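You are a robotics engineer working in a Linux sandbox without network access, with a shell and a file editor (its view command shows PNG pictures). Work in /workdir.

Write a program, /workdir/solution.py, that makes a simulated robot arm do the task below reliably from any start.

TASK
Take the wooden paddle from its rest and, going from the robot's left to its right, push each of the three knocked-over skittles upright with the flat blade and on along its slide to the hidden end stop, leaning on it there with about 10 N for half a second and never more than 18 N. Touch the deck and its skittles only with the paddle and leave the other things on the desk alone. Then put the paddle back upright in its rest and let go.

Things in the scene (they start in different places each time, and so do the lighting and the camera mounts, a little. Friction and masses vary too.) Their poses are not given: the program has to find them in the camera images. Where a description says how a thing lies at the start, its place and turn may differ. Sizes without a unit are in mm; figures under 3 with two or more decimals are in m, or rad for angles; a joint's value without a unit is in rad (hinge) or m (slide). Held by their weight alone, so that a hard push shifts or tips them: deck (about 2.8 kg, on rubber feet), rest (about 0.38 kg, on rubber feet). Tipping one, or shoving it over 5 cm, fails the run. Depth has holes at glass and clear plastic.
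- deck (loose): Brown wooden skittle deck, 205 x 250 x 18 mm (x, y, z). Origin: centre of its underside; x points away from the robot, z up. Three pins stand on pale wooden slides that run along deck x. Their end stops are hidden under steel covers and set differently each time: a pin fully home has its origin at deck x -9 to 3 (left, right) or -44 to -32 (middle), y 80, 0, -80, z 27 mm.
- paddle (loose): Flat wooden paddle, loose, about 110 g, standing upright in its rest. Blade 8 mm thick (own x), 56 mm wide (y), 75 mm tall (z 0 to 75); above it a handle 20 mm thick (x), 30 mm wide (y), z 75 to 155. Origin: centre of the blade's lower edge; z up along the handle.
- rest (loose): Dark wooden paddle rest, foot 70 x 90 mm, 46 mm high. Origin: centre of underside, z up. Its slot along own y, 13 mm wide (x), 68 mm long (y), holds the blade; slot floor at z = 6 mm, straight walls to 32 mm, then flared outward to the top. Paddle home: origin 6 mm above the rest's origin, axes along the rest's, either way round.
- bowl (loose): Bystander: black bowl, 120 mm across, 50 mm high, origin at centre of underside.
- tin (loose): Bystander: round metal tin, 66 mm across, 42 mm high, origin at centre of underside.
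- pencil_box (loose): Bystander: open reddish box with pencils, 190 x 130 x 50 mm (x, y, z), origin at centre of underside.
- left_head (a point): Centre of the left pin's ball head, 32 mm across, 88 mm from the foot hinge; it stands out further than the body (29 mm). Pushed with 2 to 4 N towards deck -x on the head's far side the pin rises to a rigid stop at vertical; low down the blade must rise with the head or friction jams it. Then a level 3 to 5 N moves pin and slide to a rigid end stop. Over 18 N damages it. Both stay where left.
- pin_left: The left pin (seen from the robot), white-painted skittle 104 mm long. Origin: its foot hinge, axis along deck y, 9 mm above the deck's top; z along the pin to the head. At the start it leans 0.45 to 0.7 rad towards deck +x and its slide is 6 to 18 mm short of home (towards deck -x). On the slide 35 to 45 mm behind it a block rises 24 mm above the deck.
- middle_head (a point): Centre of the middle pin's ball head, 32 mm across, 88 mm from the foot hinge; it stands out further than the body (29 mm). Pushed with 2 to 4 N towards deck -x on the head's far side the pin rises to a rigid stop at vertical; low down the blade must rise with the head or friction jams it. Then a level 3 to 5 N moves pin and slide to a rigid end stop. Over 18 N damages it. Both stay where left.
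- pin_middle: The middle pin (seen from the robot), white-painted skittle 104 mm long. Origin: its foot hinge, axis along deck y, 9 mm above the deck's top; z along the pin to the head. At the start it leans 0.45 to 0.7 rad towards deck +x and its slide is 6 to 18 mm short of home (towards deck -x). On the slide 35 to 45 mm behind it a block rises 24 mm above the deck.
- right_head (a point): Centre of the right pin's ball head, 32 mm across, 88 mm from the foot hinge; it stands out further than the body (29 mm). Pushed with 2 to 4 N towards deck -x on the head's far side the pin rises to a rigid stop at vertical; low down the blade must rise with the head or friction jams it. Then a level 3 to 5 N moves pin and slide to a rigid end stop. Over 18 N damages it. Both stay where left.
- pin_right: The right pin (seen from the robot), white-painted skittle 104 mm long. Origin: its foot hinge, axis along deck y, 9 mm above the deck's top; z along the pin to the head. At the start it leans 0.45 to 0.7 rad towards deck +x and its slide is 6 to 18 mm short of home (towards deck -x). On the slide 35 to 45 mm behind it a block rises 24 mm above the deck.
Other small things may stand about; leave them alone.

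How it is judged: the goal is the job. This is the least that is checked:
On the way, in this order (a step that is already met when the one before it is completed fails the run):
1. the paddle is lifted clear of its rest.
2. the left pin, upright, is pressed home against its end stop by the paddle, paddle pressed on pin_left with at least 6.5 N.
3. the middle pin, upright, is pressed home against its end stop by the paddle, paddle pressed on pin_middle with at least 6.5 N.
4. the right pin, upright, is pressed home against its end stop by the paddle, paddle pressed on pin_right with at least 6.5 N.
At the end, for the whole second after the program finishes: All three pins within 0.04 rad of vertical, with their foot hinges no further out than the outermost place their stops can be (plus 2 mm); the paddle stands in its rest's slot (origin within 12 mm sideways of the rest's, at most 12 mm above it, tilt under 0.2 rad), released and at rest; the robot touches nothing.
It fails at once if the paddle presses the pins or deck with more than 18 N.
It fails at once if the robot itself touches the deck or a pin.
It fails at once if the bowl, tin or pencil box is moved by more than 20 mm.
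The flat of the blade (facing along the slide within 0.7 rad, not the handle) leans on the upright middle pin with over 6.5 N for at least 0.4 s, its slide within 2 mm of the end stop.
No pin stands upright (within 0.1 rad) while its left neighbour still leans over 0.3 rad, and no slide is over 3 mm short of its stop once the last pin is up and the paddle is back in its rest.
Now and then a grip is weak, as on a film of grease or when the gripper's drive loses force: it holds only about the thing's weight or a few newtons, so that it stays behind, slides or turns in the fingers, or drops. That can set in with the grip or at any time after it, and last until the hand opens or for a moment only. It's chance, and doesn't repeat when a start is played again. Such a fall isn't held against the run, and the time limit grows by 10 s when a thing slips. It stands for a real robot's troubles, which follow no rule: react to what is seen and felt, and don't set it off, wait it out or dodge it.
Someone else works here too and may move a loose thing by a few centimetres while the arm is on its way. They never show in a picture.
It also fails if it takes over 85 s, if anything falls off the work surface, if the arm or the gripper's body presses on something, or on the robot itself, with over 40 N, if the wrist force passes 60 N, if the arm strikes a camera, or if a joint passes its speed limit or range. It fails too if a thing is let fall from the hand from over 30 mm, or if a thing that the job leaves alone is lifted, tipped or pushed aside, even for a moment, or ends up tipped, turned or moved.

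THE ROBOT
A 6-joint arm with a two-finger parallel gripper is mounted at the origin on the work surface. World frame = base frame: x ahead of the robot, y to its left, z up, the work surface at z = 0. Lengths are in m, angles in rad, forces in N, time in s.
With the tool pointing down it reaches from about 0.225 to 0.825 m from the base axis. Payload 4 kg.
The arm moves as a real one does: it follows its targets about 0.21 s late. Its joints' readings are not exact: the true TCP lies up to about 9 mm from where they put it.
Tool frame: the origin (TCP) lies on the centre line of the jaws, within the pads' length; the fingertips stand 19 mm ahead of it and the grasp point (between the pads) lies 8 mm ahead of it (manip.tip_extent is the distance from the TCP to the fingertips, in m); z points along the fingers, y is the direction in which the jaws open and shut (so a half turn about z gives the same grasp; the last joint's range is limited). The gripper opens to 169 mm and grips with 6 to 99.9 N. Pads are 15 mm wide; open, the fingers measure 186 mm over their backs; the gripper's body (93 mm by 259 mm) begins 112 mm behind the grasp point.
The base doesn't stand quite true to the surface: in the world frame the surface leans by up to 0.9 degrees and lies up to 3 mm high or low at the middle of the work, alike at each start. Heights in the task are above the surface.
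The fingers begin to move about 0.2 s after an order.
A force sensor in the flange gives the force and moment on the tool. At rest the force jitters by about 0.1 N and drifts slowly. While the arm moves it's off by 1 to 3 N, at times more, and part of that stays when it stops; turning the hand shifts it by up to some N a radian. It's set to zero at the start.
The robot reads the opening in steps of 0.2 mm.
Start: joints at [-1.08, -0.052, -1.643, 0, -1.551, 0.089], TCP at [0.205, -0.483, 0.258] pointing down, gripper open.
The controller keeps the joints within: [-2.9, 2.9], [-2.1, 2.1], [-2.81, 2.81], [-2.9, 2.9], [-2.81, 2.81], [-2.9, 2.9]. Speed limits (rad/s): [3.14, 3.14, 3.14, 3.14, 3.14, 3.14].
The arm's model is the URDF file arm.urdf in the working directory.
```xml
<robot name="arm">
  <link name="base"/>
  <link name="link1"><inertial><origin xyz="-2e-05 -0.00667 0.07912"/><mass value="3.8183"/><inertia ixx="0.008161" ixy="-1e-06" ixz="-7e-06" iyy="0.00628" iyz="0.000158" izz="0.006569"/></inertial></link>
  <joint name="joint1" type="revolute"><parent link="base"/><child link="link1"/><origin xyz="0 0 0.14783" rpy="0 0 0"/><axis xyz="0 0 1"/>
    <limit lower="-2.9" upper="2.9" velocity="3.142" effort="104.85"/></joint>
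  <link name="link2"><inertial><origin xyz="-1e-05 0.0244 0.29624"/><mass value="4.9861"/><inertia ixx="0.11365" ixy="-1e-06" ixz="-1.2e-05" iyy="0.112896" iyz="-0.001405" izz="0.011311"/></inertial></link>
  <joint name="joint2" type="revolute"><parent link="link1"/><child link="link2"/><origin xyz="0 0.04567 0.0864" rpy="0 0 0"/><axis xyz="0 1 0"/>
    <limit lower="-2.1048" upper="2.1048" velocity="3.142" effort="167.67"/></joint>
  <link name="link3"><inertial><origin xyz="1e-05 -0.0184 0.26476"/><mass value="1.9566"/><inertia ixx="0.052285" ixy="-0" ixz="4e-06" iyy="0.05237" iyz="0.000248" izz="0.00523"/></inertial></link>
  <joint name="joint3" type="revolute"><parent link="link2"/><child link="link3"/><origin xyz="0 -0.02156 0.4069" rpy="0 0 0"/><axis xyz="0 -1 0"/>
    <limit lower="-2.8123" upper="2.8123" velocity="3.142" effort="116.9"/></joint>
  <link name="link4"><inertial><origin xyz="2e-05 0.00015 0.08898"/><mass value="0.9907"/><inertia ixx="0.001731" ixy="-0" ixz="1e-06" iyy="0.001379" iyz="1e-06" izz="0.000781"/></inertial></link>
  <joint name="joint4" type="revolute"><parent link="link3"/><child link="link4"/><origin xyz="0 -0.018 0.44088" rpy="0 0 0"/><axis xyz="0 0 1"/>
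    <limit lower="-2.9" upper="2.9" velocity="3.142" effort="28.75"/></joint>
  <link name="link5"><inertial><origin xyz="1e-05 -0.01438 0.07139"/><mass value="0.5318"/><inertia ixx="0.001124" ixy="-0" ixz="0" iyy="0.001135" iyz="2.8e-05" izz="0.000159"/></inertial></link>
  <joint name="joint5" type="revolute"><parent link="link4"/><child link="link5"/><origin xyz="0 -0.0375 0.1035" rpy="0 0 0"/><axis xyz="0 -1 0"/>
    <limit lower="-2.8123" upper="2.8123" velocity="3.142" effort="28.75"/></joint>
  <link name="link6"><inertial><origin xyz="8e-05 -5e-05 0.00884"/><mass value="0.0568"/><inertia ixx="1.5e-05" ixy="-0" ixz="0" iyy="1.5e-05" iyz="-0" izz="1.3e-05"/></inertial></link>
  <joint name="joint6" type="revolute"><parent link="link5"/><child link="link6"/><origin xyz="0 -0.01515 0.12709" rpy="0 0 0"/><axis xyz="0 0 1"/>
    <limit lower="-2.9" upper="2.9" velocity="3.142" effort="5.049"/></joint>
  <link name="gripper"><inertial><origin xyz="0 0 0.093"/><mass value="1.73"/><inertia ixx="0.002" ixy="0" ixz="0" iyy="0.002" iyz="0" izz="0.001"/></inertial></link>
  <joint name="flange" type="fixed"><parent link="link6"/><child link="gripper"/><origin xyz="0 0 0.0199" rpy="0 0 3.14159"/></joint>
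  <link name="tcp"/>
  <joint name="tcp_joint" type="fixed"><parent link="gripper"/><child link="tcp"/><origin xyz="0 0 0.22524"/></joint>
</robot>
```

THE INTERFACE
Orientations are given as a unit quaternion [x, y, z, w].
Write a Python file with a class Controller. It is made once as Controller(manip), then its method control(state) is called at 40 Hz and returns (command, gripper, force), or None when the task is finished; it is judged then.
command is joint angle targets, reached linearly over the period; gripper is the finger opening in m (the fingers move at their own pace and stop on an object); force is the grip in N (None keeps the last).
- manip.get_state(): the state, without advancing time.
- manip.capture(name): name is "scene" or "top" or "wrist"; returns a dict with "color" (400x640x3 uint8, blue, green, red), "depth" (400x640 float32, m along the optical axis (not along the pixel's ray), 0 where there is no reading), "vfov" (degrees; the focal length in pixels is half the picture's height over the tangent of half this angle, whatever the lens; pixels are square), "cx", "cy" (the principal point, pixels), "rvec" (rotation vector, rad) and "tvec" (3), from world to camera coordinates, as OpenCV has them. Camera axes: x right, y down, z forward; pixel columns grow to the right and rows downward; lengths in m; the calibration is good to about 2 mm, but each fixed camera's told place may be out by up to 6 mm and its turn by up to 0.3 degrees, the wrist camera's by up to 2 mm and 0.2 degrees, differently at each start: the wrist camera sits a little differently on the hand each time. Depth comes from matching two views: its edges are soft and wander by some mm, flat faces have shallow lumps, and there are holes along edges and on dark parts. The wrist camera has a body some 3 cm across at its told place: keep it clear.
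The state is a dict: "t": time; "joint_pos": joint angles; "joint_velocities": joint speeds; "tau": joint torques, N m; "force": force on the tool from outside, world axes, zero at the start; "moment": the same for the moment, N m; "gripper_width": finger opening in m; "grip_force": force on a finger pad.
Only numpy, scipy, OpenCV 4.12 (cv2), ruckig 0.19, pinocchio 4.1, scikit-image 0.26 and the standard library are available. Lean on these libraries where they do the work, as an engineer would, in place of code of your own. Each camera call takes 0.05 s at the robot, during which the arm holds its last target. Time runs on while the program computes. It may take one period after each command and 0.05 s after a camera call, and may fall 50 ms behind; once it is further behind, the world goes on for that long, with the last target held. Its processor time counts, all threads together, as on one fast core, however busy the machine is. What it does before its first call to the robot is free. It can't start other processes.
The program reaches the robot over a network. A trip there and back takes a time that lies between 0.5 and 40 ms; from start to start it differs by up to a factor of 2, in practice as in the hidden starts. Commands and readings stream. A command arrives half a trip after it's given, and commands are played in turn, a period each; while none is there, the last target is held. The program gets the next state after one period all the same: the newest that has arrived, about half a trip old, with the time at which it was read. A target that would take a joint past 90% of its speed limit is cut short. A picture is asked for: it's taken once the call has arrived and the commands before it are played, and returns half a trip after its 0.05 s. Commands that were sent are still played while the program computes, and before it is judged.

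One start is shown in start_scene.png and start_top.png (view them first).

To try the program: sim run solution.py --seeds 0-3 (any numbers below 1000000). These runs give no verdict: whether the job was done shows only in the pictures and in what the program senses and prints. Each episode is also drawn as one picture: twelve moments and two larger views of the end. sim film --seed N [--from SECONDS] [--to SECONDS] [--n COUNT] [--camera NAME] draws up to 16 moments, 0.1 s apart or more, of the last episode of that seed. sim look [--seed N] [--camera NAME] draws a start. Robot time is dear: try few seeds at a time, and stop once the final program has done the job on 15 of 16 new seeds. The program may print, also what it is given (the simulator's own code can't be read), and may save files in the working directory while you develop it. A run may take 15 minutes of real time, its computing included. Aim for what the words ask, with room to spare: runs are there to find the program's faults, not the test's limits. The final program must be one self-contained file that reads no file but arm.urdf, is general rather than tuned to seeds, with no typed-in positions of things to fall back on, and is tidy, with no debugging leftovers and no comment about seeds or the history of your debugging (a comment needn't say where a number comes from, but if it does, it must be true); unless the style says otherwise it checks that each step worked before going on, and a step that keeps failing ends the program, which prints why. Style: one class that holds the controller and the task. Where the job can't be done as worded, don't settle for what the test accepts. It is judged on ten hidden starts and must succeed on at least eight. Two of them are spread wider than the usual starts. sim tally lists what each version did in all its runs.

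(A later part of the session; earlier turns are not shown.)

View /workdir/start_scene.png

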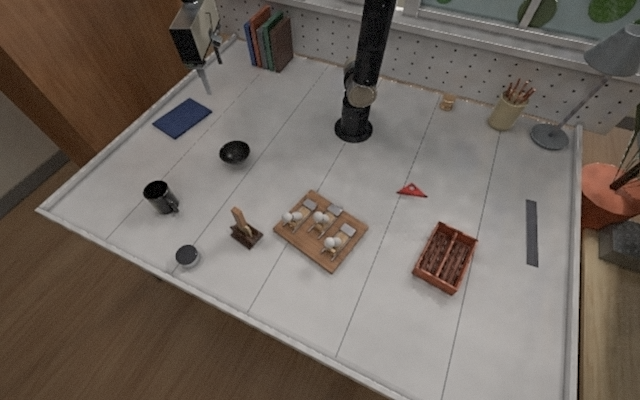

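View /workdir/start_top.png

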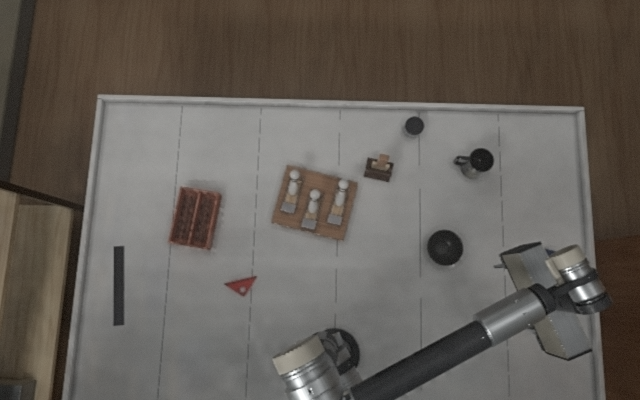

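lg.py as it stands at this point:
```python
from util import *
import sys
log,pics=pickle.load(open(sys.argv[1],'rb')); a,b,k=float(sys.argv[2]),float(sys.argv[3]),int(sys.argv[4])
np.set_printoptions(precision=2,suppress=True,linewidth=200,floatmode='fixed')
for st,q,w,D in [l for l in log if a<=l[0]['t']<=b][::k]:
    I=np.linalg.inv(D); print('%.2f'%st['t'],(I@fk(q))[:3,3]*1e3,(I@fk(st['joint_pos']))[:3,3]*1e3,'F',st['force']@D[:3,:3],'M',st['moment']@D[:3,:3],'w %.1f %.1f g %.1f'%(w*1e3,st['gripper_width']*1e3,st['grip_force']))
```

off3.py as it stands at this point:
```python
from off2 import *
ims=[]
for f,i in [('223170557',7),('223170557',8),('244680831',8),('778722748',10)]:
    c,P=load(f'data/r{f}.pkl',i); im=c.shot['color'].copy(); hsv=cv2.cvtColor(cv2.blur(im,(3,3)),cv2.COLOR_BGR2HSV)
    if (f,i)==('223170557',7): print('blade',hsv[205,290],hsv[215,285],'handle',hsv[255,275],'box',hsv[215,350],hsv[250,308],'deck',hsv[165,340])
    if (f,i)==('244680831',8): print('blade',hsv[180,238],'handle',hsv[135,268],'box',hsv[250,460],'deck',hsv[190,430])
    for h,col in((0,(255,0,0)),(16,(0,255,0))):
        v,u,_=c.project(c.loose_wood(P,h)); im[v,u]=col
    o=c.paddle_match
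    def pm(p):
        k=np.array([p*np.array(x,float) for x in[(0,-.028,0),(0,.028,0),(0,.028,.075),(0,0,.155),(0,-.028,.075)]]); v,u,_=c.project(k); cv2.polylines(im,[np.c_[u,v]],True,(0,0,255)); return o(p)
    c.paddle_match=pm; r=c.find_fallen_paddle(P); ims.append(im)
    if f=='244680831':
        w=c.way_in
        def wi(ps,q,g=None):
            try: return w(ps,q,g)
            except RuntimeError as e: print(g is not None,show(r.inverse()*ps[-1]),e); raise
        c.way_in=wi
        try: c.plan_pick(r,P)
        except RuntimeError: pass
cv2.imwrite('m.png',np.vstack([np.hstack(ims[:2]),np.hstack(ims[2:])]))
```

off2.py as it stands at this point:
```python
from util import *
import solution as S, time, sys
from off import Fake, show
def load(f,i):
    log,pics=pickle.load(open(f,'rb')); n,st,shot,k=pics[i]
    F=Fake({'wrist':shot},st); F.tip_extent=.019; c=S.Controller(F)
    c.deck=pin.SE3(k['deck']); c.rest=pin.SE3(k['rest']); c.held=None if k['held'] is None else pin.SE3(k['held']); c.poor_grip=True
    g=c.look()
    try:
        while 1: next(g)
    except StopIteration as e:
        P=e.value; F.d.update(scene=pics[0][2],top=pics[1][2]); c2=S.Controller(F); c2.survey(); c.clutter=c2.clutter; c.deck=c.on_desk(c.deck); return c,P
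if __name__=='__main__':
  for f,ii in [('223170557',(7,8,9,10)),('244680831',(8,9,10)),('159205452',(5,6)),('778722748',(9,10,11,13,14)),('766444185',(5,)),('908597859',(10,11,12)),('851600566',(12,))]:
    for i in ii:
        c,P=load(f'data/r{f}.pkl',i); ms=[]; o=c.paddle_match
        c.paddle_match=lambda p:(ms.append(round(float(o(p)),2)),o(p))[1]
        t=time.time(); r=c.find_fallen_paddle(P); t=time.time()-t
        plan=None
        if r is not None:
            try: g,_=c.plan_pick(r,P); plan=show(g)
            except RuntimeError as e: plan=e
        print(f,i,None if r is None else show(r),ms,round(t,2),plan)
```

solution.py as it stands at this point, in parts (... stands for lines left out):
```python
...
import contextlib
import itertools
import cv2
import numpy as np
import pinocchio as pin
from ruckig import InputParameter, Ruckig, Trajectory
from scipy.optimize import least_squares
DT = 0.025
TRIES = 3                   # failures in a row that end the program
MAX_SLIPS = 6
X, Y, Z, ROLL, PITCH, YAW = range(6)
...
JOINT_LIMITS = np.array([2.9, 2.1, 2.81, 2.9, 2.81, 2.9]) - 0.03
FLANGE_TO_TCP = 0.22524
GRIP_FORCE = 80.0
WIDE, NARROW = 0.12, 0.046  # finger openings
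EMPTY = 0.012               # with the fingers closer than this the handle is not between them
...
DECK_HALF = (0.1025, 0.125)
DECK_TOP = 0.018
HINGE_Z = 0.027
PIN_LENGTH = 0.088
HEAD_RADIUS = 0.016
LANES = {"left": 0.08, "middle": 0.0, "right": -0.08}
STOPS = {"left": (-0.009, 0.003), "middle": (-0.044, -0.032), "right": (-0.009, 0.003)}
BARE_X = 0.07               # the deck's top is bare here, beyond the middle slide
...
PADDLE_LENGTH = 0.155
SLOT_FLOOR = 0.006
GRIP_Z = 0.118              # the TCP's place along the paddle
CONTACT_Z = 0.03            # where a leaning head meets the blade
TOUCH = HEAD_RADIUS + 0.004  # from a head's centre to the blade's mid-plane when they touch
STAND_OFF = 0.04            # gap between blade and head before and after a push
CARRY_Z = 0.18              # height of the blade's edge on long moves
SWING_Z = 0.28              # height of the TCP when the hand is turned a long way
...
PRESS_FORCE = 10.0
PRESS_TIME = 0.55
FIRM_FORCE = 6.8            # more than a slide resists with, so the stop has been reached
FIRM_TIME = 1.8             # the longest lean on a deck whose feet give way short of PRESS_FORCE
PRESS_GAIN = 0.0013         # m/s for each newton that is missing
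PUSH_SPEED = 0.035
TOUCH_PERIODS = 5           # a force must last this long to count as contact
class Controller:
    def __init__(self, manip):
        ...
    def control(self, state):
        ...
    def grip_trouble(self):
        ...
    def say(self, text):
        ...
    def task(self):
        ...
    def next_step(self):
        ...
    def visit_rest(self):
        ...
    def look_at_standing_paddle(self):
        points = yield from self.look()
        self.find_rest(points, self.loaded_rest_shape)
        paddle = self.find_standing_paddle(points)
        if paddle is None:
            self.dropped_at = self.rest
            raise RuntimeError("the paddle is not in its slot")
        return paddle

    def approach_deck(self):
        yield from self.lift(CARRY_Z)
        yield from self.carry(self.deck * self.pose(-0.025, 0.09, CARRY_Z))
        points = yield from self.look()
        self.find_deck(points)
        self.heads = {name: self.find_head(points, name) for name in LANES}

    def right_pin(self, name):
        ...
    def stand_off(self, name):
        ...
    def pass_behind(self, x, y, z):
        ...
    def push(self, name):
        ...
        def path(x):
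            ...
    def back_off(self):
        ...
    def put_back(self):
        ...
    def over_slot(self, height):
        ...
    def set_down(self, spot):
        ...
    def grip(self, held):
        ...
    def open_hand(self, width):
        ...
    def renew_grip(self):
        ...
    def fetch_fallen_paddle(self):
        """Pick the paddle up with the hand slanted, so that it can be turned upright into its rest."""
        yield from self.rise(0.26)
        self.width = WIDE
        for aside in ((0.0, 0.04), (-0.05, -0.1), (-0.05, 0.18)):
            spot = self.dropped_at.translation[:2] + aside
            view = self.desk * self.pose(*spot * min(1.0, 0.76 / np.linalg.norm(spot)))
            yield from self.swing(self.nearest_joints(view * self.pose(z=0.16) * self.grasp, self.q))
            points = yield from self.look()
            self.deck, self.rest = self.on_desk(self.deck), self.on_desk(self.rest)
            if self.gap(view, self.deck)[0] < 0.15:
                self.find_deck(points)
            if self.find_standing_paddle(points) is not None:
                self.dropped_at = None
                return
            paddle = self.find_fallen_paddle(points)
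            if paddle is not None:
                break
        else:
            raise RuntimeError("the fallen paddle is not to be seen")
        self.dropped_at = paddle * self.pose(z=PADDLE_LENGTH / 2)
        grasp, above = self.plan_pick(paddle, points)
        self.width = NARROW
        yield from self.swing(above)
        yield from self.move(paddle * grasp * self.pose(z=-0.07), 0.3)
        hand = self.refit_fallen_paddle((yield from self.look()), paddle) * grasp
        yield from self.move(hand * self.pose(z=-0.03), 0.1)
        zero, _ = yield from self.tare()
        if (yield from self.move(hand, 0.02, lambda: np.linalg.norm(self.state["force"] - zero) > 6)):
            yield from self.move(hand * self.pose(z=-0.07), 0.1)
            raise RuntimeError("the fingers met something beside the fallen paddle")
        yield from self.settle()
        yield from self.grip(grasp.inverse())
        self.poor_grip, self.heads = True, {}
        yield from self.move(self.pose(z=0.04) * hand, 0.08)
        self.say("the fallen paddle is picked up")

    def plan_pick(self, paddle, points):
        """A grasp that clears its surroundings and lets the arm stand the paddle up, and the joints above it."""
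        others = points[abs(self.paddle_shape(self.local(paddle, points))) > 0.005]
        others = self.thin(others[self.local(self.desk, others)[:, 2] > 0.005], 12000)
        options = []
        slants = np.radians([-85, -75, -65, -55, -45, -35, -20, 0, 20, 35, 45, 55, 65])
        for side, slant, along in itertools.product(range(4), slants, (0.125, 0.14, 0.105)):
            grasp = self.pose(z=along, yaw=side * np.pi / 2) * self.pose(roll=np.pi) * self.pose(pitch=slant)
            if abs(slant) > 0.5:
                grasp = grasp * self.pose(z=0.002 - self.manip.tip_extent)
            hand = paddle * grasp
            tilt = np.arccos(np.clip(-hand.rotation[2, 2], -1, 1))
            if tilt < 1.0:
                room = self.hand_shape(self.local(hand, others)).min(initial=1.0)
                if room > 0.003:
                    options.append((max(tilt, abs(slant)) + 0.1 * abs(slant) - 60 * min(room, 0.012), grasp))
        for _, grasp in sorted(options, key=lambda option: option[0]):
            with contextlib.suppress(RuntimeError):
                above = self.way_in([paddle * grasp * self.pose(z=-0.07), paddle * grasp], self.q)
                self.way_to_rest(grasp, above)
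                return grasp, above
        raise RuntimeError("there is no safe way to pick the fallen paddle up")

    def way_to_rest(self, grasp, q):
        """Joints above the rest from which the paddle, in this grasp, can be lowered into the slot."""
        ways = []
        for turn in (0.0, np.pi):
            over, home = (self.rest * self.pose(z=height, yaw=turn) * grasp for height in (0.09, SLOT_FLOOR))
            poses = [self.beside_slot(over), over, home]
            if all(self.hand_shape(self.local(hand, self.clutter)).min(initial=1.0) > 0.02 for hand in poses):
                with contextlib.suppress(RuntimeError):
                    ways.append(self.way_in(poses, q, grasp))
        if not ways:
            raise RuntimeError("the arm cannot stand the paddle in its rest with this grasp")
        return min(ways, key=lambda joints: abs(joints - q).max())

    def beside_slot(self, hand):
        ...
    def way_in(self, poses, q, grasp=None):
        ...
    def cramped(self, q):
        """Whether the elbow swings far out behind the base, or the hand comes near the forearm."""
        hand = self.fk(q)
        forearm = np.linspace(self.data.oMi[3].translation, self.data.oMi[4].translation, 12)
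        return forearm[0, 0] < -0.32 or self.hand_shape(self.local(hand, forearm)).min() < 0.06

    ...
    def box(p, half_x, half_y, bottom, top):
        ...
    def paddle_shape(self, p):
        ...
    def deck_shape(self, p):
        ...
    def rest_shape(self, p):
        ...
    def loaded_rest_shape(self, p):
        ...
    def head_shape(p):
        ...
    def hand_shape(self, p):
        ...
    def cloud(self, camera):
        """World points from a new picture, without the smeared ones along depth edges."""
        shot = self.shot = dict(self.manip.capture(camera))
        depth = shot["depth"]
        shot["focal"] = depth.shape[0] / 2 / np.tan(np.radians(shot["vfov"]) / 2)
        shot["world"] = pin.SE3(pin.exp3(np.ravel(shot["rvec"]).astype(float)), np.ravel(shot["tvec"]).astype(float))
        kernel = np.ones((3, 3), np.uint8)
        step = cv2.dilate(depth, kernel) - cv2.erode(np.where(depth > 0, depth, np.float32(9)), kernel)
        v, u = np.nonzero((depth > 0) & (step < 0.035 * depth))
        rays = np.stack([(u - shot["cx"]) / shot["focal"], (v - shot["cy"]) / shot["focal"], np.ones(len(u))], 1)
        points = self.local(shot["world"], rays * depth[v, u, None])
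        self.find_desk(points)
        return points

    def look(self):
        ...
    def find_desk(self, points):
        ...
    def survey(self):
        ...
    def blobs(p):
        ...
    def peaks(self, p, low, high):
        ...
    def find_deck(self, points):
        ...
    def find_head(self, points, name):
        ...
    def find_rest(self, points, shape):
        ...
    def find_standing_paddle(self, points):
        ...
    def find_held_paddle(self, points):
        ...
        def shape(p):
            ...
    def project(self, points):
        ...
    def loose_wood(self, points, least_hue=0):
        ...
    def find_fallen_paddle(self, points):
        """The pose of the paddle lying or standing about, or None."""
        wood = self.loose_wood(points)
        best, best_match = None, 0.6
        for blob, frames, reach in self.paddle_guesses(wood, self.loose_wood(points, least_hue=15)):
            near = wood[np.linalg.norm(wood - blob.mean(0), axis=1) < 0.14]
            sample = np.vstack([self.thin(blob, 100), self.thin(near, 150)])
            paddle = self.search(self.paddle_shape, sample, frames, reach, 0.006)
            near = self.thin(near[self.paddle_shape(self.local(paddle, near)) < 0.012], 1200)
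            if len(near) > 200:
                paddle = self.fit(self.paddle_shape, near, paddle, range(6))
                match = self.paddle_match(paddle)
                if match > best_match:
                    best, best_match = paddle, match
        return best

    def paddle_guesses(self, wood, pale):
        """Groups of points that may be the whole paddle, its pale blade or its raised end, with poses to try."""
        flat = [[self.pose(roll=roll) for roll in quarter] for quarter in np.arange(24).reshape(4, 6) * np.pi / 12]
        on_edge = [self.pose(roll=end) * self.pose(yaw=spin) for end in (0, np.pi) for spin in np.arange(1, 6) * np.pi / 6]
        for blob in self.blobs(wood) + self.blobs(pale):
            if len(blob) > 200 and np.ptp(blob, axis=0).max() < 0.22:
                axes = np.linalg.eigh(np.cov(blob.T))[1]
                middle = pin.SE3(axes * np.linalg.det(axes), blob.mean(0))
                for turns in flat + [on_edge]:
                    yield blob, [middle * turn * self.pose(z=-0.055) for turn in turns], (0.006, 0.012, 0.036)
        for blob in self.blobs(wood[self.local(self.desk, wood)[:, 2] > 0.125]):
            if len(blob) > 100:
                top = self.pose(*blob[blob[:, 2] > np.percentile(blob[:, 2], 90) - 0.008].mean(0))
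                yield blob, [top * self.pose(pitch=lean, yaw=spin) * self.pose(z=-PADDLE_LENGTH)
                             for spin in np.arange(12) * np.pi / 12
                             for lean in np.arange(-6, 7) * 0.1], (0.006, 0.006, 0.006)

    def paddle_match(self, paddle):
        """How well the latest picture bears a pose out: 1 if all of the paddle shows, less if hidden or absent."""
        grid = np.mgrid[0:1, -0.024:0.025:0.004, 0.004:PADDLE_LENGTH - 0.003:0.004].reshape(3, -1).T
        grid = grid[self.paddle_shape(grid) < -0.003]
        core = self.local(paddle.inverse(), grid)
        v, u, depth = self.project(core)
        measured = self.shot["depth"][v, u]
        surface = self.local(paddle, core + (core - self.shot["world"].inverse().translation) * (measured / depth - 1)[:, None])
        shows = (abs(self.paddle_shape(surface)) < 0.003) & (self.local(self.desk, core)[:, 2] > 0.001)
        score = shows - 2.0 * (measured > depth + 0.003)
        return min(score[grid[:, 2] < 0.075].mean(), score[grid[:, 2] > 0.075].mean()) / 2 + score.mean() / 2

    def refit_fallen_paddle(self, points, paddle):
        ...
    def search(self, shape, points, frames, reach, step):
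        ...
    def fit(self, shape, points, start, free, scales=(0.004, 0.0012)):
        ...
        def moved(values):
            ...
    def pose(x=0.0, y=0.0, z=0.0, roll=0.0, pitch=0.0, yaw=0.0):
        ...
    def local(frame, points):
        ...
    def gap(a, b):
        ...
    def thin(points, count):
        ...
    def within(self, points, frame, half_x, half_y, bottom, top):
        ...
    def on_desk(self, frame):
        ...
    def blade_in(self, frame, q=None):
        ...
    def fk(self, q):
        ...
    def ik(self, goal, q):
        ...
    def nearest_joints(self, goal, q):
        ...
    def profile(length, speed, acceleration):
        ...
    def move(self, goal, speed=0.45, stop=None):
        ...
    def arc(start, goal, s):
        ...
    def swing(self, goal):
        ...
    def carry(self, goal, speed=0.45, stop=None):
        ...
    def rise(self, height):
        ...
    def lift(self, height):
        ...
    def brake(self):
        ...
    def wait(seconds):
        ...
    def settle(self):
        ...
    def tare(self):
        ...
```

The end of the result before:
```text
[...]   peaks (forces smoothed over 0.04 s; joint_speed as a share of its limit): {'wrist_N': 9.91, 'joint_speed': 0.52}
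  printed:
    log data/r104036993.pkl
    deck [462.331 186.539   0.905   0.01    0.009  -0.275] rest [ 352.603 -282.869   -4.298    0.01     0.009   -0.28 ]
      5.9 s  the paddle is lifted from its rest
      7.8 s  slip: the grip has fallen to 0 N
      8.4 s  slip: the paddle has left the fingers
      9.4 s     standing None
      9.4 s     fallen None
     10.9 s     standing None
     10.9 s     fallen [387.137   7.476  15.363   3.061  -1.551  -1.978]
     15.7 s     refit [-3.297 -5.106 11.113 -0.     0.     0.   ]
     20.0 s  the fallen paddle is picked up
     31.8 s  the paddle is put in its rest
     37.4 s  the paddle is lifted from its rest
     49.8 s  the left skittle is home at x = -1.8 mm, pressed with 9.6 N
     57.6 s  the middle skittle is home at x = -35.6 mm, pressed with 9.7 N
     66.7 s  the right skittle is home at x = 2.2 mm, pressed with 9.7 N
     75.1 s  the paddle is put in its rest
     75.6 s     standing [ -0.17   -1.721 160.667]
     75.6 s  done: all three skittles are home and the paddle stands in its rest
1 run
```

```bash
cd /workdir; sed -i "s/for f,i in \[.*\]:/for f,i in [('223170557',7),('223170557',9),('77037251',8),('77037251',9)]:/; s/((0,(255,0,0)),(16/((0,(255,0,0)),(15/" off3.py; python off3.py; python lg.py data/r77037251.pkl 19 20.9 4
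```

View /workdir/m.png

```text
blade [ 16  72 160] [ 16  73 160] handle [ 12  94 111] box [  8 101 116] [  9  89 126] deck [12 37 90]
19.01 [ 50.51 167.22  42.24] [ 48.82 166.25  43.60] F [ 4.51 -0.01  1.82] M [ 0.12  1.17 -0.06] w 46.0 46.1 g 0.0
19.11 [ 50.51 167.22  42.24] [ 50.16 165.96  42.71] F [ 4.04 -0.42  1.53] M [ 0.11  1.16 -0.06] w 46.0 46.1 g 0.0
19.21 [ 50.51 167.22  42.24] [ 50.46 166.66  42.52] F [ 4.02 -0.17  1.53] M [ 0.11  1.16 -0.06] w 46.0 46.1 g 0.0
19.31 [ 50.52 167.22  42.22] [ 50.20 168.09  42.46] F [4.11 1.55 1.35] M [0.23 1.21 0.07] w 46.0 46.1 g 0.0
19.41 [ 51.62 167.13  41.12] [ 50.29 167.95  42.40] F [ 4.54 -0.07  2.29] M [ 0.11  1.16 -0.07] w 46.0 46.1 g 0.0
19.51 [ 53.02 167.02  39.72] [ 50.57 167.86  42.16] F [ 4.47 -0.00  2.04] M [ 0.11  1.17 -0.07] w 46.0 46.1 g 0.0
19.61 [ 54.43 166.91  38.32] [ 51.49 167.61  41.30] F [4.52 0.67 1.60] M [ 0.12  1.16 -0.07] w 46.0 46.1 g 0.0
19.71 [ 55.83 166.80  36.91] [ 52.70 167.32  40.04] F [3.92 0.68 2.07] M [ 0.13  1.17 -0.05] w 46.0 46.1 g 0.0
19.81 [ 57.24 166.68  35.51] [ 54.06 167.05  38.67] F [4.43 0.11 1.37] M [ 0.11  1.16 -0.07] w 46.0 46.1 g 0.0
19.91 [ 58.64 166.57  34.11] [ 55.46 166.84  37.28] F [ 3.65 -0.12  2.01] M [ 0.13  1.18 -0.05] w 46.0 46.1 g 0.0
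20.01 [ 60.05 166.46  32.70] [ 56.90 166.74  36.11] F [ 0.65 -0.10  4.44] M [-0.05  1.17 -0.21] w 46.0 46.1 g 1.7
20.11 [ 57.33 166.84  36.28] [ 58.58 166.84  35.56] F [-3.72 -0.14 10.16] M [-0.25  1.24 -0.41] w 46.0 46.1 g 4.0
20.21 [ 52.92 167.17  40.58] [ 59.01 166.85  35.50] F [-1.26 -0.17  7.93] M [-0.22  1.06 -0.34] w 46.0 46.1 g 3.4
20.31 [ 46.06 167.69  47.27] [ 58.70 167.09  36.80] F [ 5.33 -0.35  1.25] M [ 0.15  1.15 -0.01] w 46.0 46.1 g 0.0
20.41 [ 39.14 168.21  54.00] [ 55.33 165.48  40.60] F [ 5.55 -2.22  0.84] M [-0.01  1.10 -0.15] w 46.0 46.1 g 0.0
20.51 [ 32.23 168.73  60.73] [ 48.99 166.26  46.10] F [ 3.89 -0.43  0.96] M [ 0.11  1.17 -0.05] w 46.0 46.1 g 0.0
20.61 [ 25.55 169.23  67.24] [ 41.76 167.87  52.64] F [5.20 0.19 0.84] M [ 0.10  1.16 -0.07] w 46.0 46.1 g 0.0
20.71 [ 22.38 169.47  70.33] [ 34.07 170.39  59.34] F [3.98 1.75 0.89] M [0.22 1.24 0.06] w 46.0 46.1 g 0.0
20.81 [ 22.25 169.49  70.64] [ 28.18 170.58  65.38] F [3.98 0.12 1.70] M [ 0.11  1.17 -0.06] w 46.0 46.1 g 0.0
```

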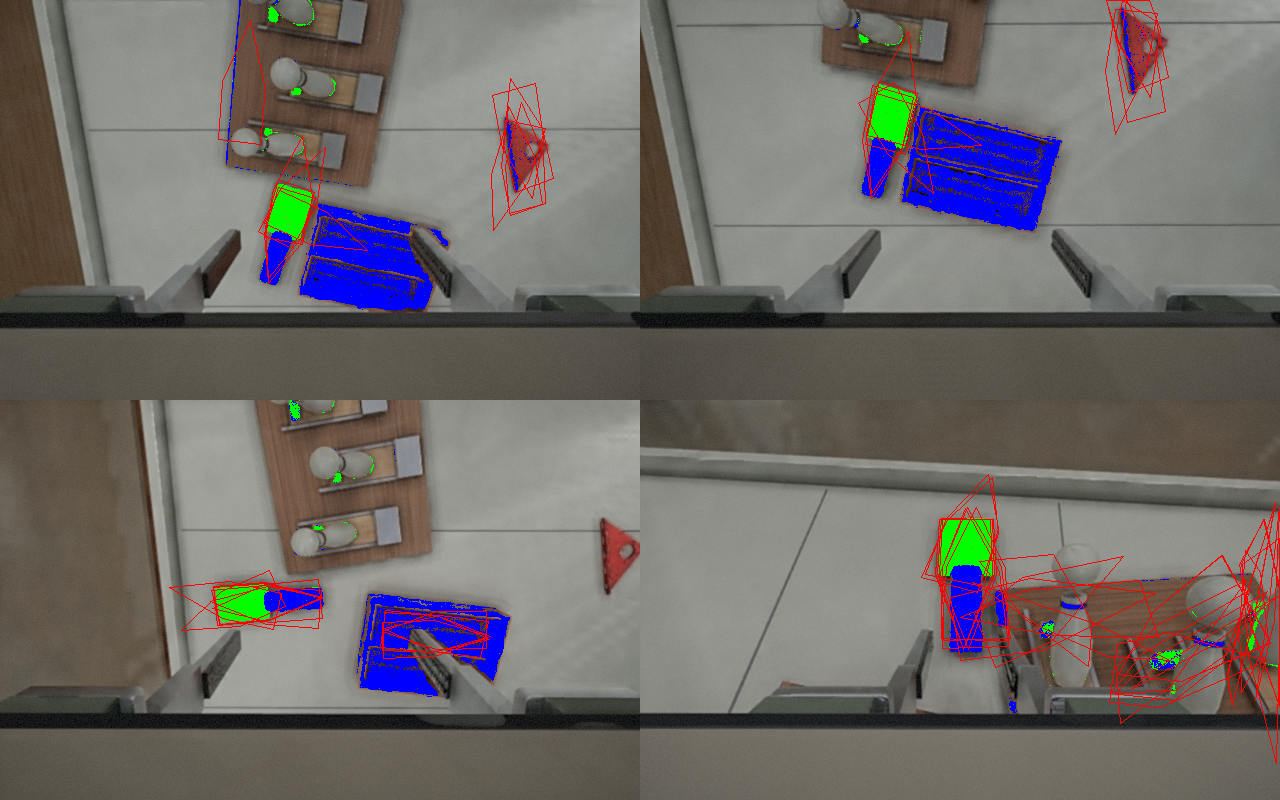

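```bash
cd /workdir; python - <<'E'
s=open('solution.py').read()
def rep(a,b):
    global s
    assert a in s,a
    s=s.replace(a,b)
rep('''            near = self.thin(near[self.paddle_shape(self.local(paddle, near)) < 0.012], 1200)
            if len(near) > 200:
                paddle = self.fit(self.paddle_shape, near, paddle, range(6))
''','''            near = self.thin(near[self.paddle_shape(self.local(paddle, near)) < 0.008], 1000)
            if len(near) > 200:
                paddle = self.fit(self.paddle_shape, near, paddle, range(6), (0.001,))
''')
rep('''        hand = self.refit_fallen_paddle((yield from self.look()), paddle) * grasp
''','''        points = yield from self.look()
        paddle = self.refit_fallen_paddle(points, paddle)
        hand = paddle * grasp
        if self.room(hand, self.obstacles(points, paddle)) < 0.001:
            raise RuntimeError("something is in the way of the pick")
''')
rep('''        others = points[abs(self.paddle_shape(self.local(paddle, points))) > 0.005]
        others = self.thin(others[self.local(self.desk, others)[:, 2] > 0.005], 12000)
''','''        others = self.obstacles(points, paddle)
''')
rep("room = self.hand_shape(self.local(hand, others)).min(initial=1.0)","room = self.room(hand, others)")
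rep("self.hand_shape(self.local(hand, self.clutter)).min(initial=1.0) > 0.02","self.room(hand, self.clutter) > 0.02")
rep("self.hand_shape(self.local(hand, forearm)).min() < 0.06","self.room(hand, forearm) < 0.06")
rep('''    def way_to_rest(''','''    def obstacles(self, points, paddle):
        others = points[self.paddle_shape(self.local(paddle, points)) > 0.006]
        return self.thin(others[self.local(self.desk, others)[:, 2] > 0.005], 12000)

    def room(self, hand, points):
        """The clearance between the hand and some points, a few strays apart."""
        distances = np.sort(self.hand_shape(self.local(hand, points)))
        return distances[len(distances) // 4000] if len(distances) else np.inf

    def way_to_rest(''')
open('solution.py','w').write(s)
E
python off2.py | sed 's/\] \[[-0-9., ]*\] 0/] 0/' | cut -c1-170; cat > off5.py <<'E'
from off2 import *
for f in ('77037251','104036993','1276579','851600566','159205452','244680831'):
    log,pics=pickle.load(open(f'data/r{f}.pkl','rb'))
    for i in range(5,len(pics)-1):
        if pics[i][3]['held'] is None and pics[i+1][3]['held'] is None and pics[i][1]['gripper_width']>.1 and pics[i+1][1]['gripper_width']<.05:
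            c,P=load(f'data/r{f}.pkl',i); r=c.find_fallen_paddle(P)
            c,P=load(f'data/r{f}.pkl',i+1); r=c.refit_fallen_paddle(P,r)
            print(f,i,c.room(c.fk(c.q)*c.pose(z=.07),c.obstacles(P,r)))
E
python off5.py
```

```text
223170557 7 None [-1.76, -1.43, -1.6, -1.43, -0.07, -0.63, -1.03, -1.18, -0.71, 0.59] 0.15 None
223170557 8 None [-0.45, -1.28, 0.15, -0.96, -1.34] 0.07 None
223170557 9 None [-1.78, -0.5, -0.12, -1.44, -1.86, -0.56, -0.98, -0.81, -0.89, 0.53] 0.13 None
223170557 10 None [-1.43, -1.55, -1.62, -1.56, -1.44, -0.21, -0.29, -0.71, -0.4, -0.71, 0.06, -0.14, 0.16, -0.99, -0.08] 0.22 None
244680831 8 [822.4792 318.5985  22.564    2.8714  -1.5449  -1.932 ] 0.31 [ 16.9353   0.     106.4816   3.1416   1.4835  -0.    ]
244680831 9 [821.9004 318.4112  22.1374   2.9485  -1.5477  -2.0089] 0.28 [ 16.9353   0.     106.4816   3.1416   1.4835  -0.    ]
244680831 10 [823.9293 314.6617  22.3432   2.9909  -1.5515  -2.0723] 0.56 [ 12.0208  -0.     117.0208   3.1416  -0.7854  -3.1416]
159205452 5 [ 399.1689 -178.7785   12.1357    1.221    -1.5521   -2.572 ] 0.15 [ 12.0208   0.     137.0208   3.1416   0.7854   0.    ]
159205452 6 [ 396.0467 -172.9777    9.301    -0.6042    1.546     1.1866] 0.19 there is no safe way to pick the fallen paddle up
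778722748 9 [741.2539 -37.2291   9.7756   0.0073  -0.674   -0.0511] 0.17 [  0.       0.     105.       3.1416   0.3491   0.    ]
778722748 10 [738.98   -35.489   12.2956   0.0192  -0.672   -0.0494] 0.2 [  0.       0.     105.       3.1416   0.3491   0.    ]
778722748 11 [742.5303 -34.5005   9.7686   0.0013  -0.6777  -0.0364] 0.18 [  0.       0.     105.       3.1416   0.3491   0.    ]
778722748 13 [745.7911 -32.677   10.2039   0.0052  -0.6971  -0.0318] 0.21 [  0.       0.     105.       3.1416   0.3491   0.    ]
778722748 14 [744.3138 -34.6811  10.3855   0.0263  -0.6916  -0.0562] 0.22 [  0.       0.     105.       3.1416   0.3491   0.    ]
766444185 5 [ 404.46   -181.9593   11.9628    0.8066   -1.5575   -2.2405] 0.14 [ 12.0208   0.     137.0208   3.1416   0.7854   0.    ]
908597859 10 [620.0804  57.2494  25.9885   0.0228  -0.1323  -0.0797] 0.16 [  0.       0.     125.       3.1416  -0.       0.    ]
908597859 11 [620.008   55.6064  26.3691   0.0128  -0.1358  -0.133 ] 0.15 [  0.       0.     140.       3.1416  -0.       0.    ]
908597859 12 [620.09    58.8392  25.4107  -0.0327   0.1207   2.99  ] 0.29 [  0.       0.     140.       3.1416  -0.       0.    ]
851600566 12 None [-1.06, -0.96, -1.56, -0.64, -1.28, -1.11, -0.7, -1.67, -0.65, -1.72] 0.13 None
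77037251 8 -0.0030260587738292107
104036993 6 0.01141438709480129
1276579 10 0.021015298890637316
851600566 13 0.03319315543140142
159205452 5 0.002193019173578137
244680831 9 0.009883286975022061
```

```bash
cd /workdir; python - <<'E'
s=open('solution.py').read()
def between(a,b,new):
    global s
    i=s.index(a); j=s.index(b,i); s=s[:i]+new+s[j:]
between("                middle = pin.SE3(axes","        for blob in self.blobs(wood[self.local",'''                axes[:, 0] *= np.sign(axes[:, 0] @ (self.shot["eye"] - blob.mean(0)))
                axes[:, 1] = np.cross(axes[:, 2], axes[:, 0])
                middle = pin.SE3(axes, blob.mean(0)) * self.pose(x=-0.005)
                for turns in flat:
                    yield blob, [middle * turn * self.pose(z=-0.055) for turn in turns], (0, 0.012, 0.036)
                yield blob, [middle * turn * self.pose(z=-0.08) for turn in on_edge], (0.006, 0.018, 0.036)
''')
s=s.replace('''        kernel = np.ones((3, 3), np.uint8)
''','''        shot["eye"] = shot["world"].inverse().translation.copy()
        kernel = np.ones((3, 3), np.uint8)
''')
s=s.replace('self.shot["world"].inverse().translation) *','self.shot["eye"]) *')
open('solution.py','w').write(s)
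E
python off2.py | sed 's/\] \[[-0-9., ]*\] 0/] 0/' | cut -c1-170; cat solution.py | sed -n 1,420p
```

```text
223170557 7 [542.2132 367.5133  23.6633  -0.1253  -1.5458  -1.7405] 0.12 [ 16.9353   0.     141.4816   3.1416   1.4835  -0.    ]
223170557 8 None [0.28, -0.15, 0.15, 0.27, -1.13] 0.06 None
223170557 9 [540.2795 366.0819  22.5377   0.1384  -1.5459  -2.0186] 0.11 [ 16.4207   0.     109.3999   3.1416   1.309   -0.    ]
223170557 10 None [-0.63, -0.04, -0.98, -1.35, 0.0, -0.29, -0.36, -0.05, -0.36, -0.63, -0.15, -0.25, 0.33, -0.96, -0.19] 0.17 None
244680831 8 [822.4791 318.5984  22.564    2.8714  -1.5449  -1.9321] 0.24 [ 16.9353   0.     106.4816   3.1416   1.4835  -0.    ]
244680831 9 [821.9004 318.4112  22.1374   2.9485  -1.5477  -2.009 ] 0.25 [ 16.9353   0.     106.4816   3.1416   1.4835  -0.    ]
244680831 10 [821.1015 317.5301  22.3627  -3.0755  -1.5515  -2.2628] 0.52 [ 12.0208  -0.     117.0208   3.1416  -0.7854  -3.1416]
159205452 5 [ 399.1689 -178.7785   12.1357    1.221    -1.5521   -2.572 ] 0.14 [ 12.0208   0.     137.0208   3.1416   0.7854   0.    ]
159205452 6 [ 396.7347 -172.7332    9.2802   -0.5766    1.546     1.2227] 0.17 there is no safe way to pick the fallen paddle up
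778722748 9 [741.2539 -37.2291   9.7756   0.0073  -0.674   -0.0511] 0.14 [  0.       0.     105.       3.1416   0.3491   0.    ]
778722748 10 [738.9897 -35.882   12.2674   0.0162  -0.672   -0.0493] 0.19 [  0.       0.     105.       3.1416   0.3491   0.    ]
778722748 11 [742.6837 -33.1214   9.8381   0.0487  -0.6789  -0.0454] 0.15 [  0.       0.     105.       3.1416   0.3491   0.    ]
778722748 13 [745.7911 -32.677   10.2039   0.0052  -0.6971  -0.0318] 0.2 [  0.       0.     105.       3.1416   0.3491   0.    ]
778722748 14 [744.3912 -32.8152  10.3963   0.0476  -0.6915  -0.0578] 0.18 [  0.       0.     105.       3.1416   0.3491   0.    ]
766444185 5 [ 401.8981 -181.4226   11.8563   -1.103     1.5481    0.5805] 0.12 [-12.0208   0.     137.0208   3.1416  -0.7854   0.    ]
908597859 10 [620.0804  57.2494  25.9885   0.0228  -0.1323  -0.0797] 0.15 [  0.       0.     125.       3.1416  -0.       0.    ]
908597859 11 [620.008   55.6064  26.3691   0.0128  -0.1358  -0.133 ] 0.16 [  0.       0.     140.       3.1416  -0.       0.    ]
908597859 12 [620.09    58.8392  25.4107  -0.0327   0.1207   2.99  ] 0.26 [  0.       0.     140.       3.1416  -0.       0.    ]
851600566 12 None [-1.57, -0.63, -1.06, -0.59, -1.11, -1.59, -1.13, -1.11, -0.73, -0.52] 0.1 None
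"""Right three skittles with a paddle, press each one home, and put the paddle back.

Poses are pinocchio SE3s in the world frame; lengths are in m. Every action is a generator that
yields once per control period. A step that fails raises RuntimeError and is tried again; a slip
of the paddle raises InterruptedError.
"""
import contextlib
import itertools

import cv2
import numpy as np
import pinocchio as pin
from ruckig import InputParameter, Ruckig, Trajectory
from scipy.optimize import least_squares

DT = 0.025
TRIES = 3                   # failures in a row that end the program
MAX_SLIPS = 6
X, Y, Z, ROLL, PITCH, YAW = range(6)

# The robot
JOINT_LIMITS = np.array([2.9, 2.1, 2.81, 2.9, 2.81, 2.9]) - 0.03
FLANGE_TO_TCP = 0.22524
GRIP_FORCE = 80.0
WIDE, NARROW = 0.12, 0.046  # finger openings
EMPTY = 0.012               # with the fingers closer than this the handle is not between them

# The deck, in its own frame
DECK_HALF = (0.1025, 0.125)
DECK_TOP = 0.018
HINGE_Z = 0.027
PIN_LENGTH = 0.088
HEAD_RADIUS = 0.016
LANES = {"left": 0.08, "middle": 0.0, "right": -0.08}
STOPS = {"left": (-0.009, 0.003), "middle": (-0.044, -0.032), "right": (-0.009, 0.003)}
BARE_X = 0.07               # the deck's top is bare here, beyond the middle slide

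# The paddle and its rest
PADDLE_LENGTH = 0.155
SLOT_FLOOR = 0.006
GRIP_Z = 0.118              # the TCP's place along the paddle
CONTACT_Z = 0.03            # where a leaning head meets the blade
TOUCH = HEAD_RADIUS + 0.004  # from a head's centre to the blade's mid-plane when they touch
STAND_OFF = 0.04            # gap between blade and head before and after a push
CARRY_Z = 0.18              # height of the blade's edge on long moves
SWING_Z = 0.28              # height of the TCP when the hand is turned a long way

# Pressing
PRESS_FORCE = 10.0
PRESS_TIME = 0.55
FIRM_FORCE = 6.8            # more than a slide resists with, so the stop has been reached
FIRM_TIME = 1.8             # the longest lean on a deck whose feet give way short of PRESS_FORCE
PRESS_GAIN = 0.0013         # m/s for each newton that is missing
PUSH_SPEED = 0.035
TOUCH_PERIODS = 5           # a force must last this long to count as contact


class Controller:
    def __init__(self, manip):
        self.manip = manip
        self.model = pin.buildModelFromUrdf("arm.urdf")
        self.data = self.model.createData()
        self.tcp_id = self.model.getFrameId("tcp")
        self.state = manip.get_state()
        self.q = self.last_q = np.array(self.state["joint_pos"])
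        self.width = self.state["gripper_width"]
        self.grasp = self.pose(z=GRIP_Z, roll=np.pi, yaw=-np.pi / 2)  # the TCP in the paddle's frame
        self.shot = None                # the latest picture
        self.plane = np.zeros(3)        # the desk as z = ax + by + c
        self.desk = self.deck = self.rest = None
        self.clutter = None             # points on the other things that stand on the desk
        self.heads = {}                 # centres of the heads in the deck's frame
        self.held = None                # the paddle in the TCP's frame, while it is in the hand
        self.poor_grip = False          # the paddle has to be gripped anew before it is used
        self.dropped_at = None          # where the paddle was last known, while it lies about
        self.todo = list(LANES)
        self.finished = False
        self.steps = self.task()

    def control(self, state):
        self.state = state
        previous = self.q
        trouble = self.grip_trouble()
        try:
            if trouble:
                self.steps.throw(InterruptedError(trouble))
            else:
                next(self.steps)
        except StopIteration:
            return None
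        self.last_q = previous
        return self.q, self.width, GRIP_FORCE

    def grip_trouble(self):
        """Watch the fingers; a loss or a weakening of the grip is reported once."""
        if self.held is None:
            return None
        if self.state["gripper_width"] < EMPTY:
            self.dropped_at = self.fk(self.state["joint_pos"]) * self.held
            self.held = None
            return "the paddle has left the fingers"
        if not self.poor_grip and self.state["grip_force"] < GRIP_FORCE / 2:
            self.poor_grip = True
            return f"the grip has fallen to {self.state['grip_force']:.0f} N"
        return None

    def say(self, text):
        print(f"{self.state['t']:5.1f} s  {text}")

    # ------------------------------------------------------------------ the task

    def task(self):
        failures = slips = 0
        while not self.finished:
            try:
                yield from self.brake()
                yield from self.next_step()
                failures = 0
            except InterruptedError as slip:
                failures, slips = 0, slips + 1
                self.say(f"slip: {slip}")
                if slips > MAX_SLIPS:
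                    return self.say("giving up: the paddle keeps slipping")
            except RuntimeError as error:
                failures += 1
                self.say(f"failed: {error}")
                if failures == TRIES:
                    return self.say(f"giving up after {TRIES} tries: {error}")
        return self.say("done: all three skittles are home and the paddle stands in its rest")

    def next_step(self):
        if self.rest is None:
            self.survey()
        elif self.dropped_at is not None:
            yield from self.fetch_fallen_paddle()
        elif self.held is None:
            yield from self.visit_rest()
        elif not self.todo:
            yield from self.put_back()
        elif self.poor_grip:
            yield from self.renew_grip()
        elif not self.heads:
            yield from self.approach_deck()
        else:
            yield from self.right_pin(self.todo[0])

    def visit_rest(self):
        """Look at the paddle in its rest; take it, unless the job is done and it stands upright."""
        self.width = WIDE
        hover = self.rest * self.pose(z=0.09) * self.grasp
        if self.gap(self.fk(self.q), hover)[1] > 0.15:
            yield from self.rise(hover.translation[2])
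            yield from self.swing(self.nearest_joints(hover, self.q))
        yield from self.move(hover)
        paddle = yield from self.look_at_standing_paddle()
        if not self.todo and abs(paddle[0]) < 0.012:
            self.finished = True
            return
        for _ in range(TRIES):
            spot = self.rest * self.pose(y=paddle[1], z=SLOT_FLOOR)
            if self.fk(self.q).translation[2] > (spot * self.grasp).translation[2] + 0.03:
                yield from self.move(spot * self.pose(z=0.07) * self.grasp)
            yield from self.move(spot * self.grasp, 0.15)
            paddle = yield from self.look_at_standing_paddle()
            shift, turn = self.gap(spot, self.rest * self.pose(y=paddle[1], z=SLOT_FLOOR))
            if shift < 0.003 and turn < 0.05:
                break
        else:
            raise RuntimeError("the paddle does not stay between the fingers")
        yield from self.grip(self.grasp.inverse())
        yield from self.carry(spot * self.pose(z=0.045), 0.08)
        yield from self.look()
        self.heads = {}
        self.say("the paddle is lifted from its rest")

    def look_at_standing_paddle(self):
        points = yield from self.look()
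        self.find_rest(points, self.loaded_rest_shape)
        paddle = self.find_standing_paddle(points)
        if paddle is None:
            self.dropped_at = self.rest
            raise RuntimeError("the paddle is not in its slot")
        return paddle

    def approach_deck(self):
        yield from self.lift(CARRY_Z)
        yield from self.carry(self.deck * self.pose(-0.025, 0.09, CARRY_Z))
        points = yield from self.look()
        self.find_deck(points)
        self.heads = {name: self.find_head(points, name) for name in LANES}

    def right_pin(self, name):
        for _ in range(TRIES):
            yield from self.stand_off(name)
            before = self.deck
            points = yield from self.look()
            self.find_deck(points)
            shift, turn = self.gap(before, self.deck)
            if shift < 0.012 and turn < 0.05:
                break
            self.say(f"the deck has moved by {shift * 1e3:.0f} mm")
        else:
            raise RuntimeError("the deck keeps moving")
        self.heads[name] = self.find_head(points, name)
        try:
            force = yield from self.push(name)
        except RuntimeError:
            yield from self.back_off()
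            raise
        yield from self.back_off()
        points = yield from self.look()
        self.find_deck(points)
        head = self.heads[name] = self.find_head(points, name)
        if head[2] < HINGE_Z + PIN_LENGTH - 0.003 or head[0] > STOPS[name][1] + 0.003:
            raise RuntimeError(f"the {name} skittle is not upright at its stop")
        self.say(f"the {name} skittle is home at x = {head[0] * 1e3:.1f} mm, pressed with {force:.1f} N")
        self.todo.remove(name)

    def stand_off(self, name):
        """Bring the blade behind a head, passing behind the other heads on the way."""
        head = self.heads[name]
        yield from self.pass_behind(head[0] + TOUCH + STAND_OFF, LANES[name], head[2] - CONTACT_Z)

    def pass_behind(self, x, y, z):
        now = self.blade_in(self.deck)
        if now[2] > 0.14:
            route = [(x, y, 0.145), (x, y, z)]
        else:
            passed = [self.heads[name][0] for name, lane in LANES.items()
                      if min(y, now[1]) - 0.055 < lane < max(y, now[1]) + 0.055]
            clear = max(passed, default=0.0) + TOUCH + STAND_OFF
            level = max(z, 0.06)
            route = [(now[0], now[1], level)] if now[2] < 0.055 else []
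            if clear > now[0] + 0.006:
                route.append((clear, now[1], level))
            if clear > x + 0.006:
                route.append((clear, y, level))
            route.append((x, y, z))
        for point in route:
            yield from self.carry(self.deck * self.pose(*point), 0.2)

    def push(self, name):
        """Raise a pin, slide it home and lean on it; returns the mean force of the press."""
        head, (inner, outer) = self.heads[name], STOPS[name]
        lean = np.arccos(min((head[2] - HINGE_Z) / PIN_LENGTH, 1.0))
        hinge = head[0] - PIN_LENGTH * np.sin(lean)

        def path(x):
            """The TCP and the height of contact with the head at x; the head rolls on the rising blade."""
            angle = np.arcsin(np.clip((x - hinge) / PIN_LENGTH, 0.0, np.sin(lean)))
            height = HINGE_Z + PIN_LENGTH * np.cos(angle)
            edge = height - CONTACT_Z + HEAD_RADIUS * (lean - angle)
            return self.deck * self.pose(x + TOUCH, head[1], edge) * self.held.inverse(), height

        zero_force, zero_moment = yield from self.tare()
        x = self.blade_in(self.deck)[0] - TOUCH
        yield from self.move(path(x)[0], 0.05)
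        speed, sink, touch, firm = 0.0, 0.0, 0, []
        for _ in self.wait(12.0):
            hand, height = path(x)
            self.q = self.ik(self.pose(z=-sink) * hand, self.q)
            yield
            # The moment at the flange, over its lever, is far steadier than the force reading.
            lever = self.local(self.deck, hand * np.array([0, 0, -FLANGE_TO_TCP]))[2] - height
            force = (zero_moment - self.state["moment"]) @ self.deck.rotation[:, 1] / lever
            reached = self.blade_in(self.deck, self.state["joint_pos"])[0] - TOUCH
            if force > 14 or np.linalg.norm(self.state["force"] - zero_force) > 16:
                raise RuntimeError(f"too much force on the {name} skittle")
            if touch < TOUCH_PERIODS:
                touch = touch + 1 if force > 1.2 else 0
                if reached < head[0] - 0.015 or (touch == TOUCH_PERIODS and reached > head[0] + 0.005):
                    raise RuntimeError(f"the {name} head is not where it was seen")
            if reached < inner - 0.012:
                raise RuntimeError(f"no end stop felt under the {name} skittle")
            firm = firm + [force] if force > FIRM_FORCE else []
            full = [f for f in firm if f > PRESS_FORCE - 0.8]
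            if len(full) * DT >= PRESS_TIME or len(firm) * DT >= FIRM_TIME:
                return np.mean(firm[-round(PRESS_TIME / DT):])
            wanted = PRESS_GAIN * (PRESS_FORCE + 0.4 - force)
            if force < 6.0:
                wanted = max(wanted, min(PUSH_SPEED, 4 * (x - outer - 0.002)))
            elif reached < outer + 0.003:
                # At the stop the blade sinks a little, so that its friction weighs the deck down.
                sink = min(sink + 0.005 * DT, 0.006)
            speed = min(wanted, speed + 0.15 * DT)
            x -= speed * DT
        raise RuntimeError(f"the force on the {name} skittle does not settle")

    def back_off(self):
        x, y, z = self.blade_in(self.deck)
        yield from self.carry(self.deck * self.pose(x + STAND_OFF, y, z), 0.12)

    def put_back(self):
        """Carry the paddle to its rest, line the blade up with the slot, lower it in and let go."""
        slanted = self.gap(self.held, self.grasp.inverse())[1] > 0.3
        blade = self.blade_in(self.rest)
        if np.linalg.norm(blade[:2]) > 0.03 or blade[2] > 0.1:
            # The blade is first held to one side, so that the camera sees all of the rest.
            if slanted:
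                yield from self.rise(SWING_Z)
                yield from self.swing(self.way_to_rest(self.held.inverse(), self.q))
                yield from self.move(self.beside_slot(self.over_slot(0.09) * self.held.inverse()))
            else:
                yield from self.lift(CARRY_Z)
                yield from self.carry(self.rest * self.pose(y=0.045, z=0.15))
            self.find_rest((yield from self.look()), self.rest_shape)
            yield from self.carry(self.over_slot(0.09))
        else:
            yield from self.look()
        if self.blade_in(self.rest)[2] > 0.03:
            for _ in range(TRIES):
                yield from self.carry(self.over_slot(0.06), 0.15)
                points = yield from self.look()
                if not slanted:
                    self.find_rest(points, self.rest_shape)
                if np.linalg.norm(self.blade_in(self.rest)[:2]) < 0.006:
                    break
            else:
                raise RuntimeError("the blade does not line up with the slot")
            yield from self.carry(self.over_slot(0.05), 0.1)
        yield from self.set_down(self.over_slot(SLOT_FLOOR))
        yield from self.open_hand(0.08)
        yield from self.move(self.fk(self.q) * self.pose(z=-0.085), 0.2)
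        self.say("the paddle is put in its rest")

    def over_slot(self, height):
        """The paddle upright at a height over the rest, the way round that it is nearest to now."""
        facing = (self.rest.inverse() * self.fk(self.q) * self.held).rotation[0, 0]
        return self.rest * self.pose(z=height, yaw=0.0 if facing > 0 else np.pi)

    def set_down(self, spot):
        """Lower the paddle until its edge is felt to stand on the spot."""
        zero, _ = yield from self.tare()
        start = self.fk(self.q)
        for height, speed, limit in ((0.003, 0.025, 6.0), (-0.002, 0.008, 3.5)):
            if (yield from self.carry(spot * self.pose(z=height), speed,
                                      lambda: self.state["force"][2] - zero[2] > limit)):
                break
        yield from self.settle()
        if self.blade_in(spot)[2] > 0.008:
            yield from self.move(start, 0.08)
            raise RuntimeError("the blade met something on the way down")

    def grip(self, held):
        """Close on the handle, and open and close again if the pads do not report a firm grip."""
        opening = min(self.width, 0.07)
        for _ in range(TRIES):
            self.width = 0.0
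            forces = []
            for _ in self.wait(1.5):
                yield
                if forces or self.state["grip_force"] > 1.0:
                    forces.append(self.state["grip_force"])
                if len(forces) * DT > 0.4:
                    break
            if self.state["grip_force"] > 0.8 * GRIP_FORCE or self.state["gripper_width"] < EMPTY:
                self.held, self.poor_grip, self.dropped_at = held, False, None
                return (yield)
            self.say(f"the grip is only {self.state['grip_force']:.0f} N; gripping again")
            yield from self.open_hand(opening)
        raise RuntimeError("the fingers get no firm grip")

    def open_hand(self, width):
        self.held, self.width = None, width
        for _ in self.wait(1.5):
            yield
            if abs(self.state["gripper_width"] - width) < 0.003:
                return
        raise RuntimeError("the fingers do not open")

    # ------------------------------------------------------------------ after a slip

    def renew_grip(self):
        """Put the paddle down, to take hold of it afresh.

        That is done in the rest, except while the last pin is being pushed: the paddle is not to
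        go back with that pin half done, so it is stood on the bare part of the deck.
        """
        yield from self.wait(0.2)
        yield from self.look()
        x, y, z = self.blade_in(self.deck)
        at_pins = self.heads and z < 0.14 and abs(y) < DECK_HALF[1]
        if at_pins:
            yield from self.carry(self.deck * self.pose(x + 0.008, y, max(z, 0.06)), 0.06)
        if not at_pins or len(self.todo) > 1 or self.gap(self.held, self.grasp.inverse())[1] > 0.6:
            return (yield from self.put_back())
        yield from self.pass_behind(BARE_X, 0.0, 0.06)
        self.find_deck((yield from self.look()))
        spot = self.deck * self.pose(BARE_X, 0.0, DECK_TOP)
        yield from self.carry(spot * self.pose(z=0.02), 0.08)
        yield from self.set_down(spot)
        self.dropped_at = spot
        yield from self.open_hand(NARROW)
        yield from self.move(spot * self.grasp, 0.08)
        yield from self.settle()
        yield from self.grip(self.grasp.inverse())
        yield from self.lift(0.06)
        yield from self.look()
        self.say("the paddle is gripped anew")

    def fetch_fallen_paddle(self):
        """Pick the paddle up with the hand slanted, so that it can be turned upright into its rest."""
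        yield from self.rise(0.26)
        self.width = WIDE
        for aside in ((0.0, 0.04), (-0.05, -0.1), (-0.05, 0.18)):
            spot = self.dropped_at.translation[:2] + aside
            view = self.desk * self.pose(*spot * min(1.0, 0.76 / np.linalg.norm(spot)))
            yield from self.swing(self.nearest_joints(view * self.pose(z=0.16) * self.grasp, self.q))
            points = yield from self.look()
            self.deck, self.rest = self.on_desk(self.deck), self.on_desk(self.rest)
            if self.gap(view, self.deck)[0] < 0.15:
                self.find_deck(points)
            if self.find_standing_paddle(points) is not None:
                self.dropped_at = None
                return
            paddle = self.find_fallen_paddle(points)
            if paddle is not None:
                break
        else:
            raise RuntimeError("the fallen paddle is not to be seen")
```

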